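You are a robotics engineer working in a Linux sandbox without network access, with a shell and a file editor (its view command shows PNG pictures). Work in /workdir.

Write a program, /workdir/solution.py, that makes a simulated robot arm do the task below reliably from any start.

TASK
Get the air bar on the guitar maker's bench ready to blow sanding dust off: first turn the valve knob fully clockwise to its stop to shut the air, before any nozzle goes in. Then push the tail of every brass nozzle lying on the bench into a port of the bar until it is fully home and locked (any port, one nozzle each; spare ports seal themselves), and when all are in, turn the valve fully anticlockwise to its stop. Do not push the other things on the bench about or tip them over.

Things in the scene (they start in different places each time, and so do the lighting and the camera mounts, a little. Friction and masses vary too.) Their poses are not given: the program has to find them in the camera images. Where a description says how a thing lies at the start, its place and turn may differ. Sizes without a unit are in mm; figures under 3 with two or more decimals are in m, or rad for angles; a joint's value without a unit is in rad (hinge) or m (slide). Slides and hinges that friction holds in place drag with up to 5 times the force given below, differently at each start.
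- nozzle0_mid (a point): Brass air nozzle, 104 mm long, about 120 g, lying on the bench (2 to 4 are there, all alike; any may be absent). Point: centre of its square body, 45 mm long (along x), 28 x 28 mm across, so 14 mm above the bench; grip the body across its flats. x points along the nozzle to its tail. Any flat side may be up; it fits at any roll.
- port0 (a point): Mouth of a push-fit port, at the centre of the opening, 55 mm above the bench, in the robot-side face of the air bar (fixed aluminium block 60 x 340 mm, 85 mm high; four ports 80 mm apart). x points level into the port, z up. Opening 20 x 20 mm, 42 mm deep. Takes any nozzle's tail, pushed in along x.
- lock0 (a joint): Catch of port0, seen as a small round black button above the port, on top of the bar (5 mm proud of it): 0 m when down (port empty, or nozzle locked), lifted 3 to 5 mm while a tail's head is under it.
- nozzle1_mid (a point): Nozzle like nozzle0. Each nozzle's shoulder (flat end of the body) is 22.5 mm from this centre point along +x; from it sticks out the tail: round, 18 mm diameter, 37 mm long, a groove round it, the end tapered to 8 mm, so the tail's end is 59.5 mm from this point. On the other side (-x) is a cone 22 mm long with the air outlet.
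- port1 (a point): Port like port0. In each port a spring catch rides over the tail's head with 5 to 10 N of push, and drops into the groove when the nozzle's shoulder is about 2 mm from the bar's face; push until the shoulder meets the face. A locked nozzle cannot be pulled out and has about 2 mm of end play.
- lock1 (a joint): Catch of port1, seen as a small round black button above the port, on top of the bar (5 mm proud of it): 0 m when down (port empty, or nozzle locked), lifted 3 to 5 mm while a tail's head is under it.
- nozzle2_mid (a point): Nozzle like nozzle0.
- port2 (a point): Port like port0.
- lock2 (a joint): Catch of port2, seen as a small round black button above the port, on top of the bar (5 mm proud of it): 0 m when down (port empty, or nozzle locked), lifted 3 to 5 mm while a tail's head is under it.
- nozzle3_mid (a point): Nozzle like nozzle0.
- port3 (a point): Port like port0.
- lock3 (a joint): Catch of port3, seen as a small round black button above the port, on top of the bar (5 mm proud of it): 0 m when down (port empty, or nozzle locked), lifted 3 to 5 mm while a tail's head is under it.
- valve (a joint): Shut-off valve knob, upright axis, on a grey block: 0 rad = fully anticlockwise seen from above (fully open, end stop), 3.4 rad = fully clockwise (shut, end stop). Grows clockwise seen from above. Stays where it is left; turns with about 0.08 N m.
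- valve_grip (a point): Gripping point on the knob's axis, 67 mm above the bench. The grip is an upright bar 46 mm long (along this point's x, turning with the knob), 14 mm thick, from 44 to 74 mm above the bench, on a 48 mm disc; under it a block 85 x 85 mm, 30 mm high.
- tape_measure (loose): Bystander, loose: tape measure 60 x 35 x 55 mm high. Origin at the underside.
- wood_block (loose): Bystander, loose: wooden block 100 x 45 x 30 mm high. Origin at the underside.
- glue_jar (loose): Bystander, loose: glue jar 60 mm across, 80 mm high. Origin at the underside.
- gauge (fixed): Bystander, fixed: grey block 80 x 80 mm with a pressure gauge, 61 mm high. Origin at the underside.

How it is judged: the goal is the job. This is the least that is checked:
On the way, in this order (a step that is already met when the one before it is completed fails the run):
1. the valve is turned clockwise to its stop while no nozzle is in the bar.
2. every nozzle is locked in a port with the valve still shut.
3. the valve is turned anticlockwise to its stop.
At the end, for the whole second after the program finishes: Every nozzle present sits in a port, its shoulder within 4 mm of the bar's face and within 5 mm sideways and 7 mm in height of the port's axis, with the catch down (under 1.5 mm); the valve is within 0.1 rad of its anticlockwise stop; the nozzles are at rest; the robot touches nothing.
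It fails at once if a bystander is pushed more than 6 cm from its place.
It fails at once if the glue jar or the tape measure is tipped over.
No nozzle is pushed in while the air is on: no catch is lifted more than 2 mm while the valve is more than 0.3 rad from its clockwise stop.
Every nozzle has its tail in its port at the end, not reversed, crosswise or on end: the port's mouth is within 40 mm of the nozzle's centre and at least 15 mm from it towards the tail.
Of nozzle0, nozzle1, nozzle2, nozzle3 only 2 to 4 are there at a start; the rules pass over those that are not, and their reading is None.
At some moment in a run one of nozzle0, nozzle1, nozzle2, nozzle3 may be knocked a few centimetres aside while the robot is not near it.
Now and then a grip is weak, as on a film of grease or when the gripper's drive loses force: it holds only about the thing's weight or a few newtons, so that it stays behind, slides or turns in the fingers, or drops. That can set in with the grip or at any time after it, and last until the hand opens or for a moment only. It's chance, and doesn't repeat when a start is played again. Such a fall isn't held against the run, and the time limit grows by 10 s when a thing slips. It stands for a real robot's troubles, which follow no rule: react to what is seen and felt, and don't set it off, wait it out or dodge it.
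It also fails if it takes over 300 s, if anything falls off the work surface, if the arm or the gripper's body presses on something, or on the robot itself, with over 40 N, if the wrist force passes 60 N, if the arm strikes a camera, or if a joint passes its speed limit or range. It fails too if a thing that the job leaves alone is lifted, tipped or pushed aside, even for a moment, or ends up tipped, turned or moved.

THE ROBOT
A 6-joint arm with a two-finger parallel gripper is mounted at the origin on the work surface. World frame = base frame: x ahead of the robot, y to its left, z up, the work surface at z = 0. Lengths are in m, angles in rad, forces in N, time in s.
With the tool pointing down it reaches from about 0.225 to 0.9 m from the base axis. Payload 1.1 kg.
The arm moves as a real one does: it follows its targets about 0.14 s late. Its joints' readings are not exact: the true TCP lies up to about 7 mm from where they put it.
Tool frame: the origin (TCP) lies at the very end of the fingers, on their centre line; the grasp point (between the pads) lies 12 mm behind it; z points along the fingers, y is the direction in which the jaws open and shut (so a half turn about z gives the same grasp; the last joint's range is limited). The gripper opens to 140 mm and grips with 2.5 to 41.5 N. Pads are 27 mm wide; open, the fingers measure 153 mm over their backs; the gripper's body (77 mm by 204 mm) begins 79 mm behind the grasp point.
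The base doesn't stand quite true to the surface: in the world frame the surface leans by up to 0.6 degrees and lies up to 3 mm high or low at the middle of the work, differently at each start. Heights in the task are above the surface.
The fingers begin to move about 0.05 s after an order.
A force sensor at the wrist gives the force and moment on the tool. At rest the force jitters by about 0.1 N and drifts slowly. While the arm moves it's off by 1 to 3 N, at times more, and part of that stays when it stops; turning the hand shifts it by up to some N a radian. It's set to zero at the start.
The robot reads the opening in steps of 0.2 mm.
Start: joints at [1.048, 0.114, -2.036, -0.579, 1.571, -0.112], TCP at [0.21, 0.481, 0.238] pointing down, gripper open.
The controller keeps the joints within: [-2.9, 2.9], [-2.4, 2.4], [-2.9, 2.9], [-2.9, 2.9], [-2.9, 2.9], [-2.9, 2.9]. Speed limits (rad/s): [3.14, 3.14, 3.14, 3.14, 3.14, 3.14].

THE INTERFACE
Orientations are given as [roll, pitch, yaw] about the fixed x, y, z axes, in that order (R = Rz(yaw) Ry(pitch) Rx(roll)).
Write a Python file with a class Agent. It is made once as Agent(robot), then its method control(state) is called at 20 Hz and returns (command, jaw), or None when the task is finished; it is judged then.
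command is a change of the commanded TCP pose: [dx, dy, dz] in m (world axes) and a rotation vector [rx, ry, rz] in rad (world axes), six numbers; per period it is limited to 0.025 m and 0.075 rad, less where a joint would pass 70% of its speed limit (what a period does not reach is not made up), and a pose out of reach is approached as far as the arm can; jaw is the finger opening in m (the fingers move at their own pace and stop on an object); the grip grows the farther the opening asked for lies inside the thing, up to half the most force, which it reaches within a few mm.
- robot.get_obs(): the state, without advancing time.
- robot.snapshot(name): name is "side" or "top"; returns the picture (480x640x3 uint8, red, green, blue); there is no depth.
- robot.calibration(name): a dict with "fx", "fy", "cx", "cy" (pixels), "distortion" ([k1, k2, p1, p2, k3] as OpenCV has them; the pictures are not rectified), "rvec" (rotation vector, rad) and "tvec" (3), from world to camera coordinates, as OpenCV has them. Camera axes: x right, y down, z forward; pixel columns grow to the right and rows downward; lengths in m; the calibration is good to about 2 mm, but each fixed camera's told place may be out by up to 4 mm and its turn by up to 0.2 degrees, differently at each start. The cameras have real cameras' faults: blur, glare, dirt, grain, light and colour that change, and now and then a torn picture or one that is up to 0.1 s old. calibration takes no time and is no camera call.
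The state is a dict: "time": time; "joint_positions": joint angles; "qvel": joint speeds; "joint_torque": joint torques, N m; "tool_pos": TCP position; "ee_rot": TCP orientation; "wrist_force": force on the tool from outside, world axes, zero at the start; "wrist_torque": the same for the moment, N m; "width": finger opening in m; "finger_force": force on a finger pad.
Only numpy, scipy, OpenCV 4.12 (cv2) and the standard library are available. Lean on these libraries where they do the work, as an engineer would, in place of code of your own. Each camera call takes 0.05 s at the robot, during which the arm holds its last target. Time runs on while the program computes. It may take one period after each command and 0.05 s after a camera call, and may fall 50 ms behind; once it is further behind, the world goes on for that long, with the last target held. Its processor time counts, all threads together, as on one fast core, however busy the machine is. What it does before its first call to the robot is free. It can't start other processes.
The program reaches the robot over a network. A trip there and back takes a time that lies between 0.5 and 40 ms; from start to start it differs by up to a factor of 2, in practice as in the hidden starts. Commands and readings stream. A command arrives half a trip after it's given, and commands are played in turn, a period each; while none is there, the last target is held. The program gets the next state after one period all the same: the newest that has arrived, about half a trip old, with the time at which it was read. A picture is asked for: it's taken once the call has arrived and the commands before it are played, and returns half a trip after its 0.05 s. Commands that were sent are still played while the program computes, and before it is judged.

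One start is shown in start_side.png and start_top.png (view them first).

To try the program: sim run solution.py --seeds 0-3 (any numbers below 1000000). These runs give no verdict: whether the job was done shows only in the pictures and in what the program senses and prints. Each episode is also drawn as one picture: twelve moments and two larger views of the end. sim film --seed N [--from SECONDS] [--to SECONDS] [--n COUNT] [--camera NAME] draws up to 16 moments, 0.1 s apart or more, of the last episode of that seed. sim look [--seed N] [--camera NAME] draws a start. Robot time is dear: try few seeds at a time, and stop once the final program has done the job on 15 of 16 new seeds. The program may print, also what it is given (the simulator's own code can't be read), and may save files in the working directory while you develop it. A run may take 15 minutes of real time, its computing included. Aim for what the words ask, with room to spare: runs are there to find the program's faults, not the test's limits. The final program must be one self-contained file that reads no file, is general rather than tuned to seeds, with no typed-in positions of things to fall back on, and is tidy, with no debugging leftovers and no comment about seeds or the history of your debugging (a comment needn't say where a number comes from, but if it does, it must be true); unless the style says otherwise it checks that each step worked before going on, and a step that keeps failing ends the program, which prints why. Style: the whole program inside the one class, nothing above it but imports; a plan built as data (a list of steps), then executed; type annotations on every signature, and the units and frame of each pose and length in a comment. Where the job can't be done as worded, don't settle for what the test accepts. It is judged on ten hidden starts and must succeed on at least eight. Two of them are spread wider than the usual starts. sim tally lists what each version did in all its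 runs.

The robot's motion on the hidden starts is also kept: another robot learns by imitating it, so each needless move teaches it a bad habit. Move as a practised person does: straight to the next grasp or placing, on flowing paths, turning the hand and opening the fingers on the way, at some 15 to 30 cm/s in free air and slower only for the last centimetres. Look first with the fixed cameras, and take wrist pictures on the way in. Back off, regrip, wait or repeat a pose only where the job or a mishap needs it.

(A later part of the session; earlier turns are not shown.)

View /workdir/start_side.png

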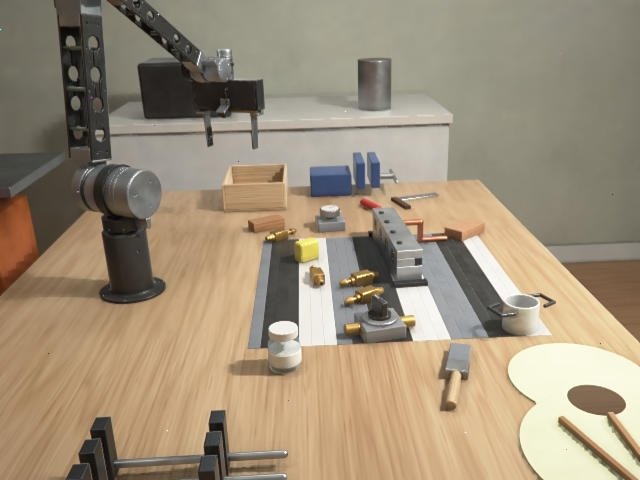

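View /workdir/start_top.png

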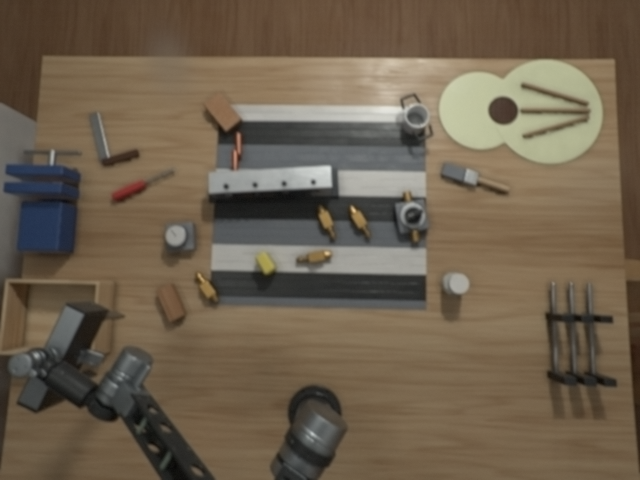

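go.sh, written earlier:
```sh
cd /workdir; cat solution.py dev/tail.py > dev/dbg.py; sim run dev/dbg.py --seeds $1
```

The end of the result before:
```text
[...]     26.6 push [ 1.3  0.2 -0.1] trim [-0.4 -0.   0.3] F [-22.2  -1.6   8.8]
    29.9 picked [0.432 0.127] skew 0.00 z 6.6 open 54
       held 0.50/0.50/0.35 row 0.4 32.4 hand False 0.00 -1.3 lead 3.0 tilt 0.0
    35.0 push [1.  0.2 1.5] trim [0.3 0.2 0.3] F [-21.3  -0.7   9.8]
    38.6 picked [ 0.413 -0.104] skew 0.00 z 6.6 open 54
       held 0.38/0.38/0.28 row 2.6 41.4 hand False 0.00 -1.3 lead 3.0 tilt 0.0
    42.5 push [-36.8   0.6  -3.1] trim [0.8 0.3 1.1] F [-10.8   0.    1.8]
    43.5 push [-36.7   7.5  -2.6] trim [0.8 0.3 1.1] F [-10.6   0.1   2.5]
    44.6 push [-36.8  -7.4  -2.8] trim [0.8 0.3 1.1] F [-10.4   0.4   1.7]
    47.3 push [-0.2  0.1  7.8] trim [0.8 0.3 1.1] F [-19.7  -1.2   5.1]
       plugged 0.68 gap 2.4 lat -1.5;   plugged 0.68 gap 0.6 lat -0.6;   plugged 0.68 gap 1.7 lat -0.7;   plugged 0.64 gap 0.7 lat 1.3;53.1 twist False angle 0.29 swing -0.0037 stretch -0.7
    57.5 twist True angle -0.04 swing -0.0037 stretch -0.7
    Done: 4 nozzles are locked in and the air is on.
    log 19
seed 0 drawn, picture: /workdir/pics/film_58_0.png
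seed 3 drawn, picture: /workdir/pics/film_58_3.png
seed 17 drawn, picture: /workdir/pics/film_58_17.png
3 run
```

```bash
cd /workdir && sed -n 1,420p solution.py
```

```bash
cd /workdir && sed -n 420,800p solution.py
```

```bash
cd /workdir && sed -n '800,$p' solution.py; cat dev/ed.py dev/go.sh dev/tail.py; sim tally
```

```text
from types import SimpleNamespace
from typing import Any, Callable, Generator, Sequence

import cv2
import numpy as np
from scipy.optimize import linear_sum_assignment
from scipy.spatial.transform import Rotation


class Agent:
    """Shuts the air valve, plugs every nozzle into the air bar and opens the valve again.

    Lengths are in m, angles in rad, forces in N and times in s, unless a comment says otherwise.
    "Scene frame" is the world frame as the top camera reports it, with z above the bench.
    "Arm frame" is the world frame as the joints report it; _to_arm converts.
    A yaw is the direction of a thing's x axis about world z. The tool points down, so a hand
    pose is a TCP position (arm frame) and a yaw, with a slight tilt where a port is hemmed in.
    """

    Motion = Generator[None, None, Any]  # yields once per control period
    Thing = SimpleNamespace  # pos (m, scene frame), yaw (rad) and what else is known of it
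    Model = list[list[tuple[np.ndarray, tuple]]]  # parts, each of (convex solid, RGB colour)
    Views = dict[str, np.ndarray]  # colour-balanced pictures by camera name

    # Things (m, each in its own frame; heights above the bench)
    BODY_WIDTH = 0.028  # nozzle body across its flats
    AXIS_HEIGHT = 0.014  # axis of a lying nozzle
    SHOULDER = 0.0225  # nozzle centre to shoulder
    TAIL = 0.037  # shoulder to the tail's end
    CATCH_GAP = 0.016  # shoulder to face as the tail's head meets the catch
    LENGTH = 0.104  # nozzle, tip to tip
    PORT_HEIGHT = 0.055
    PORT_SPREAD = (0.12, 0.04, -0.04, -0.12)  # along the bar from its middle
    BUTTON_HEIGHT = 0.088
    BUTTON_SETBACK = 0.016  # behind the bar's face
    KNOB_WIDTH = 0.014
    VALVE_TRAVEL = 3.4  # rad, stop to stop; at 0 the knob lies along the block's pipes

    # Robot
    PERIOD = 0.05
    ARM_OFFSET = 0.059  # m, TCP to the left of the first joint's plane
    WRIST_RANGE = 2.86  # rad, the part of the last joint's range that is used
    WRIST_RATE = 1.9  # rad/s, likewise of its speed
    USUAL_SWING = -0.006  # rad about the base by which the joints usually read off the top camera
    FINGER = 0.0065  # m, a finger's thickness
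    PAD_HALF = 0.0135  # m, half a pad's width
    FIRM_GRIP = 14.0  # N on a pad; a sound grip gives about 20

    # Motion (m, TCP heights in the arm frame)
    TRAVEL_HEIGHT = 0.105  # clears everything in the work area
    PICK_HEIGHT = 0.006
    KNOB_HEIGHT = 0.054
    GRIP_BACK = 0.003  # pads behind the nozzle's centre, which keeps them off the bar
    STANDOFF = 0.012  # tail's end to the bar's face before the push
    TILT = 0.2  # rad, lifts the cone over a thing that stands close before a port
    LEAST_ROOM = 0.003  # between a finger and what is next to it
    SPEED = 0.28  # m/s
    ACCELERATION = 0.9  # m/s^2
    TURN_RATE = 1.4  # rad/s
    TRIES = 8  # of one step

    # Vision
    AREA = ((0.15, 0.87), (-0.60, 0.60))  # m, scene frame: x and y ranges that are searched
    CELL = 0.003  # m, cell of the plan view
    NOZZLE_SCORE = 0.52  # least template score that counts as a nozzle

    # ------------------------------------------------------------------ plan

    def __init__(self, robot: Any) -> None:
        cv2.setNumThreads(1)
        self.robot = robot
        self.models = self._build_models()
        self.cameras = {name: self._camera(robot.calibration(name)) for name in ("top", "side")}
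        self.plan_maps: dict[float, np.ndarray] = {}
        self.wood: np.ndarray | None = None  # plan of the bench's yellowness before the arm covers it
        self.state = robot.get_obs()

        # The pose wanted, and the pose last sent (arm frame)
        self.target = np.array(self.state["tool_pos"])
        self.yaw = float(self.state["joint_positions"][0] - self.state["joint_positions"][5])
        self.jaw = float(self.state["width"])
        self.tilt = 0.0  # rad, cone up, about the held nozzle's tail end
        self.sent_tilt = 0.0
        self.sent_pos = self.target.copy()
        self.sent_rot = Rotation.from_euler("xyz", self.state["ee_rot"])

        # Arm frame less scene frame, felt at the valve: rad about the base and m away from it
        self.swing, self.stretch = self.USUAL_SWING, 0.0
        self.port_trim = np.zeros(3)  # m along, across and above a port's axis, felt when plugging
        self.side_offset = np.zeros(2)  # pixels, where the side camera sees the bar less expected
        self.slid = 0.0  # m by which the last nozzle sat ahead of its expected place in the hand
        self.bar = self.valve = self.tape = None
        self.bystanders: list[Agent.Thing] = []
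        self.bumps: list[np.ndarray] = []  # m, scene frame: nozzles the fingers could not get beside
        self.loose: list[Agent.Thing] = []  # nozzles known to lie on the bench
        self.filled: set[int] = set()  # ports that hold a nozzle
        self.count = 0  # nozzles in all
        self.lost_near: np.ndarray | None = None  # m, scene frame: where a nozzle went astray
        self.run = self._execute()

    def control(self, state: dict) -> tuple[np.ndarray, float] | None:
        """Runs the plan for one period and returns the change of the wanted pose."""
        self.state = state
        try:
            next(self.run)
        except StopIteration:
            return None
        self.sent_tilt += np.clip(self.tilt - self.sent_tilt, -0.025, 0.025)
        pos = self.target + [0, 0, (self.SHOULDER + self.TAIL) * self.sent_tilt]
        rot = Rotation.from_euler("xyz", [np.pi, self.sent_tilt, self.yaw])
        step, turn = pos - self.sent_pos, (rot * self.sent_rot.inv()).as_rotvec()
        # Kept within a period's limits, so that nothing is lost; the rest follows in the next period
        step /= max(np.linalg.norm(step) / 0.016, 1.0)
        turn /= max(np.linalg.norm(turn) / 0.074, 1.0)
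        self.sent_pos, self.sent_rot = self.sent_pos + step, Rotation.from_rotvec(turn) * self.sent_rot
        return np.r_[step, turn], self.jaw

    def _make_plan(self) -> list[tuple[str, Callable, tuple]]:
        """The job as (name, action, arguments)."""
        return [
            ("shut the valve", self._shut_valve, ()),
            *[(f"plug in nozzle {n}", self._fill_ports, (n,)) for n in range(1, self.count + 1)],
            ("check the bar", self._check_bar, ()),
            ("open the valve", self._turn_valve, (0.0,)),
            ("withdraw", self._withdraw, ()),
        ]

    def _execute(self) -> Motion:
        if (yield from self._attempt("survey the bench", self._survey, ())):
            for step in self._make_plan():
                if not (yield from self._attempt(*step)):
                    return
            print(f"Done: {len(self.filled)} nozzles are locked in and the air is on.")

    def _attempt(self, name: str, action: Callable, arguments: tuple) -> Motion:
        """Runs a step until it works. A step reports a failure by raising RuntimeError."""
        for _ in range(self.TRIES):
            try:
                yield from action(*arguments)
                return True
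            except RuntimeError as failure:
                print(f"{self.state['time']:.1f} s, {name}: {failure}")
        print(f"Giving up: could not {name} in {self.TRIES} tries.")
        yield from self._withdraw()
        return False

    # ------------------------------------------------------------------ steps

    def _survey(self) -> Motion:
        """Finds the bar, the valve, the tall bystanders and the nozzles."""
        yield
        views = {"top": self._picture("top", 3), "side": self._picture("side")}
        self.bar = self._find_bar(views)
        self.valve = self._find_valve(views)
        self.tape = self._find_tape(views["top"])
        self.bystanders = self._find_jar_and_gauge(views["top"]) + [self.tape] * (self.tape is not None)
        self.loose = self._find_nozzles(views, [])
        self.count = len(self.loose)
        if not self.loose:
            raise RuntimeError("no nozzle is to be seen")

    def _shut_valve(self) -> Motion:
        yield from self._turn_valve(self.VALVE_TRAVEL)
        self._glance()

    def _fill_ports(self, number: int) -> Motion:
        """Plugs in one more nozzle, unless `number` ports are filled already."""
        if len(self.filled) < number and (self.lost_near is not None or not self.loose):
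            yield from self._search()
        if len(self.filled) >= number or not self.loose:
            return
        nozzle, port = self._choose()
        if self._plan_grip(nozzle).room < self.LEAST_ROOM:
            yield from self._pull_clear(nozzle)
        nozzle.grip = self._plan_grip(nozzle)
        yield from self._reach_nozzle(nozzle, nozzle.grip)
        try:
            yield from self._carry(nozzle, port)
            self._check_hold(nozzle)
            yield from self._plug(port, nozzle.grip.seat_height, nozzle.grip.lead)
        except RuntimeError:
            yield from self._put_back(nozzle)
            raise
        self._glance()

    def _check_bar(self) -> Motion:
        """With the hand back at the valve, makes sure that every nozzle is home; mends it if not."""
        yield from self._reach_knob(0.0)
        proud = self._inspect_ports()
        self._glance()
        left_out = max(self.count - len(self.filled), len(self.loose))
        if proud or left_out:
            for port, gap in proud.items():
                yield from self._push_home(port, gap)
            if left_out:
                yield from self._fill_ports(min(len(self.filled) + 1, len(self.PORT_SPREAD)))
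            raise RuntimeError(f"nozzles not home: {len(proud)}, not in the bar: {left_out}")

    def _withdraw(self) -> Motion:
        yield from self._set_jaw(max(self.jaw, 0.05))
        yield from self._glide([self._above(self.target) + [0, 0, 0.02]], self.yaw)
        yield from self._wait(4)

    # ------------------------------------------------------------------ valve

    def _knob_yaw(self) -> float:
        """The knob's yaw at the valve's present angle (rad, world)."""
        return self.valve.yaw - self.valve.angle

    def _reach_knob(self, goal: float) -> Motion:
        """Puts the open fingers round the knob, with wrist range to spare for a turn to `goal`."""
        spot = self.valve.spot
        turn = self.valve.angle - goal + (-0.3 if goal else 0.15)  # rad of yaw, with a margin
        yaws = self._knob_yaw() + np.pi * np.arange(-4, 5)
        wrist = self._bearing(spot) - yaws
        short = np.maximum(np.abs(wrist - turn) - self.WRIST_RANGE, 0.0)
        cost = np.abs(yaws - self.yaw) + 10 * (short > 0) + 100 * (np.abs(wrist) > self.WRIST_RANGE)
        yaw = yaws[np.argmin(cost + short)]
        if np.linalg.norm(spot - self.target) > 0.02:
            self.jaw = 0.054
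            yield from self._travel(spot, yaw)
        elif abs(yaw - self.yaw) > 0.3:
            yield from self._set_jaw(0.066)  # wide enough to swing round the knob's ends
            yield from self._glide([spot], yaw)
            yield from self._wait(2)
        else:
            self.yaw += np.clip(yaw - self.yaw, -0.05, 0.05)

    def _turn_valve(self, goal: float) -> Motion:
        """Turns the valve to the stop at `goal` (rad), with a second grip if the wrist needs it."""
        for _ in range(2):
            yield from self._reach_knob(goal)
            stopped = yield from self._twist(goal)
            yield from self._set_jaw(0.045)
            # The shut stop is known by sight only; the open one lies a known turn from it
            if stopped or not goal and self.valve.angle < 0.02:
                break
        else:
            raise RuntimeError("the knob reached no stop")
        if abs(self.valve.angle - goal) > (0.35 if goal else 0.15):
            raise RuntimeError(f"the knob stuck {abs(self.valve.angle - goal):.2f} rad from its stop")
        self.valve.yaw, self.valve.angle = self._knob_yaw() + goal, goal

    def _centre_on_knob(self, force0: np.ndarray) -> Motion:
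        """Closes the fingers gently, so that the one that touches first draws the hand over."""
        self.jaw = 0.036
        for _ in range(40):
            force = self.state["wrist_force"] - force0
            self.jaw -= 0.002 * np.clip(1 - np.linalg.norm(force) / 12, 0.2, 1.0)
            self.target = self.target + self._give(force)
            yield
            if self.jaw < self.KNOB_WIDTH + 0.002:
                return

    def _twist(self, goal: float) -> Motion:
        """Grips and turns the knob, yielding to side forces.

        Returns True at a stop, which prises the firmly gripping jaws apart, and False at the
        end of the wrist's range or well past where the stop should be.
        """
        yield from self._wait(1)
        force0, torque0 = self.state["wrist_force"].copy(), self.state["wrist_torque"][2]
        if not self.valve.felt:
            yield from self._centre_on_knob(force0)
        yield from self._set_jaw(0.0)
        if not self.KNOB_WIDTH - 0.003 < self.state["width"] < self.KNOB_WIDTH + 0.012:
            yield from self._withdraw()
            raise RuntimeError("the fingers did not close on the knob")
        sense = -1.0 if goal else 1.0  # of the yaw
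        zero = self._felt_yaw() + self._wrap(self._knob_yaw() - self._felt_yaw(), np.pi)
        zero += self.valve.angle  # the hand's yaw at valve angle 0
        rate, strained, track, drags = 0.0, 0, [], [0.3]
        while strained < 4:
            prised = max(self.state["width"] - self.KNOB_WIDTH - 0.0003, 0.0) / (2 * self.PAD_HALF)
            self.valve.angle = zero - (self._felt_yaw() - sense * 1.4 * prised)
            left = sense * (zero - goal - self.yaw)
            if self.state["finger_force"] < self.FIRM_GRIP and prised > 0.05:
                self.yaw = self._felt_yaw()
                yield from self._set_jaw(0.045)
                raise RuntimeError("the grip on the knob gave way")
            resistance = -sense * (self.state["wrist_torque"][2] - torque0)
            blocked = prised > (0.02 if resistance > max(np.median(drags) + 0.15, 0.5) else 0.12)
            strained = strained + 1 if blocked else 0
            room = self.WRIST_RANGE + sense * (self._bearing(self.target) - self.yaw)
            if (room < 0.01 or left < -0.8) and not blocked:
                yield from self._wait(3)
                self.valve.angle = zero - self._felt_yaw()
                return False
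            rate = min(rate + 0.25, 1.4, 0.45 + 2.5 * max(left - 0.15, 0.0), 0.2 + 5 * room)
            if blocked:
                rate = 0.0
            elif prised < 0.02:
                track.append(np.r_[self.state["tool_pos"][:2], self._felt_yaw()])
                drags.append(resistance)  # N m
            self.yaw += sense * rate * self.PERIOD
            self.target = self.target + self._give(self.state["wrist_force"] - force0)
            yield
        if len(track) > 10:
            self._locate_knob(np.array(track))
        return True

    def _locate_knob(self, track: np.ndarray) -> None:
        """Locates the knob's axis from the hand's (x, y, yaw) while turning (arm frame).

        The axis lies on the jaws' middle plane at every yaw. Where it was felt, against where
        it was seen, ties the arm frame to the scene frame.
        """
        normals = np.c_[-np.sin(track[:, 2]), np.cos(track[:, 2])]
        off = np.sum(normals * (track[:, :2] - self.valve.spot[:2]), axis=1)
        self.valve.spot[:2] += np.linalg.solve(normals.T @ normals + np.eye(2), normals.T @ off)
        self.valve.felt = True
        x, y, _ = self.valve.pos
        outward, sideways, _ = self._axes(np.arctan2(y, x)) @ (self.valve.spot - self.valve.pos)
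        if not self.filled:
            self.swing, self.stretch = sideways / np.hypot(x, y), 0.6 * outward

    # ------------------------------------------------------------------ nozzles

    def _choose(self) -> tuple[Thing, int]:
        """The nozzle to take next and its port: short ways, free nozzles and those by the bar first."""
        free = [port for port in range(len(self.PORT_SPREAD)) if port not in self.filled]
        ways = [[np.linalg.norm(nozzle.pos - self._port(port)) ** 2 + 20 * self._crowding(port)
                 for port in free] for nozzle in self.loose]
        pairs = [(self.loose[i], free[j]) for i, j in zip(*linear_sum_assignment(ways))]
        costs = []
        for nozzle, _ in pairs:
            cost = np.linalg.norm(nozzle.pos - self.target)
            cost += 4 * min((self.bar.pos - nozzle.pos) @ self._axes(self.bar.yaw)[0], 0.12)
            if self._plan_grip(nozzle).room < self.LEAST_ROOM:
                cost += 3 - 200 * self._plan_grip(nozzle, endwise=True).room
            costs.append(cost)
        return pairs[int(np.argmin(costs))]

    def _crowding(self, port: int) -> float:
        """How far (m) something tall reaches into the room that a nozzle needs before a port."""
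        line = self._port(port) - np.outer(np.linspace(0, 0.115, 12), self._axes(self.bar.yaw)[0])
        boxes = [(thing.pos, thing.yaw, thing.half) for thing in self.bystanders]
        boxes.append((self.valve.pos, self._knob_yaw(), (0.023, 0.007)))
        return max(0.02 - min(self._distance(line, *box) for box in boxes), 0.0)

    def _room(self, points: np.ndarray, nozzle: Thing) -> float:
        """Least distance in plan (m) from `points` (scene frame) to any known thing but `nozzle`."""
        # Footprints as (centre, yaw, half lengths)
        boxes = [(self.bar.pos + 0.03 * self._axes(self.bar.yaw)[0], self.bar.yaw, (0.03, 0.18)),
                 (self.valve.pos, self.valve.yaw, (0.0425, 0.0425)),
                 (self.valve.pos, self.valve.yaw, (0.072, 0.012))]
        boxes += [(thing.pos, thing.yaw, thing.half) for thing in self.bystanders]
        boxes += [(self._port(port), self.bar.yaw, (0.069, 0.014)) for port in self.filled]
        for other in self.loose:
            if other is not nozzle:
                boxes.append((other.pos, other.yaw, (self.SHOULDER, self.BODY_WIDTH / 2)))
                boxes.append((self._middle(other), other.yaw, (self.LENGTH / 2, 0.009)))
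        return min(self._distance(points, *box) for box in boxes)

    def _plan_grip(self, nozzle: Thing, endwise: bool = False) -> SimpleNamespace:
        """The grip with most room for the fingers: TCP `spot` (arm frame), `yaw`, `opening`, `room`.

        Across the flats the tool's x points to the tail, as nearly as the wrist allows.
        Endwise the jaws close on the nozzle's two tips.
        """
        bearing = self._bearing(self._to_arm(nozzle.pos))
        if endwise:
            yaw = square = bearing + self._wrap(nozzle.yaw + np.pi / 2 - bearing, np.pi)
            middle, width, shifts = self._middle(nozzle), self.LENGTH, (0, 0.004, -0.004, 0.007, -0.007)
        else:
            square = bearing + self._wrap(nozzle.yaw - bearing)
            yaw = float(np.clip(square, bearing - self.WRIST_RANGE, bearing + self.WRIST_RANGE))
            middle = nozzle.pos - self.GRIP_BACK * self._axes(square)[0]
            width, shifts = self.BODY_WIDTH + 2 * self.PAD_HALF * abs(yaw - square), (0, -0.004, 0.004, -0.008)
        along, across, _ = self._axes(yaw)
        pad = np.outer(np.linspace(-1, 1, 5) * self.PAD_HALF, along)
        grips = []
        for shift in shifts:
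            centre = middle + shift * self._axes(square)[0]
            for slack in (0.013, 0.009, 0.006, 0.004):  # between each pad and the nozzle
                reach = width / 2 + slack + np.array([0, self.FINGER])
                fingers = np.vstack([centre + pad + side * across for side in np.r_[reach, -reach]])
                room = min(self._room(fingers, nozzle), slack)
                grips.append(SimpleNamespace(spot=np.r_[self._to_arm(centre)[:2], self.PICK_HEIGHT], yaw=yaw,
                                             opening=width + 2 * slack, room=room, merit=room - 0.3 * abs(shift)))
            if grips[0].room > 0.01:
                break
        grip = grips[int(np.argmax([grip.merit for grip in grips]))]
        if not endwise and any(np.linalg.norm(nozzle.pos - bump) < 0.015 for bump in self.bumps):
            grip.room = 0.0
        return grip

    def _reach_nozzle(self, nozzle: Thing, grip: SimpleNamespace) -> Motion:
        """Lowers the open fingers round a nozzle, which counts as astray until it is placed."""
        self.loose = [other for other in self.loose if other is not nozzle]
        self.lost_near = nozzle.pos
        try:
            yield from self._travel(grip.spot, grip.yaw, grip.opening, watch=nozzle)
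        except RuntimeError:
            if self.target[2] < self.PORT_HEIGHT:
                self.bumps.append(nozzle.pos)
            raise

    def _pull_clear(self, nozzle: Thing) -> Motion:
        """Takes a hemmed-in nozzle by its tips and lays it on a free spot nearby."""
        grip = self._plan_grip(nozzle, endwise=True)
        if grip.room < 0.0:
            self.lost_near = nozzle.pos
            raise RuntimeError("there is no room for the fingers round the nozzle")
        outline = self._middle(nozzle) + np.array(
            [[x, y, 0] for x in np.linspace(-0.07, 0.07, 9) for y in (-0.015, 0.015)]) @ self._axes(nozzle.yaw)
        forecourt = self.bar.pos - 0.18 * self._axes(self.bar.yaw)[0]
        moves = [distance * self._axes(direction)[0] for distance in (0.04, 0.07, 0.10, 0.14)
                 for direction in np.linspace(0, 2 * np.pi, 12, endpoint=False)]
        merits = [min(self._room(outline + move, nozzle), 0.03) - 0.06 * np.linalg.norm(move)
                  - 0.04 * np.linalg.norm(nozzle.pos + move - forecourt) for move in moves]
        move = moves[int(np.argmax(merits))]
        yield from self._reach_nozzle(nozzle, grip)
        try:
            yield from self._set_jaw(self.LENGTH - 0.02)
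            if abs(self.state["width"] - self.LENGTH) > 0.005:
                raise RuntimeError("the fingers did not close on the nozzle's tips")
            if not (yield from self._travel(grip.spot + move + [0, 0, 0.002], grip.yaw, held=self.LENGTH)):
                raise RuntimeError("the grip on the nozzle's tips weakened")
        finally:
```

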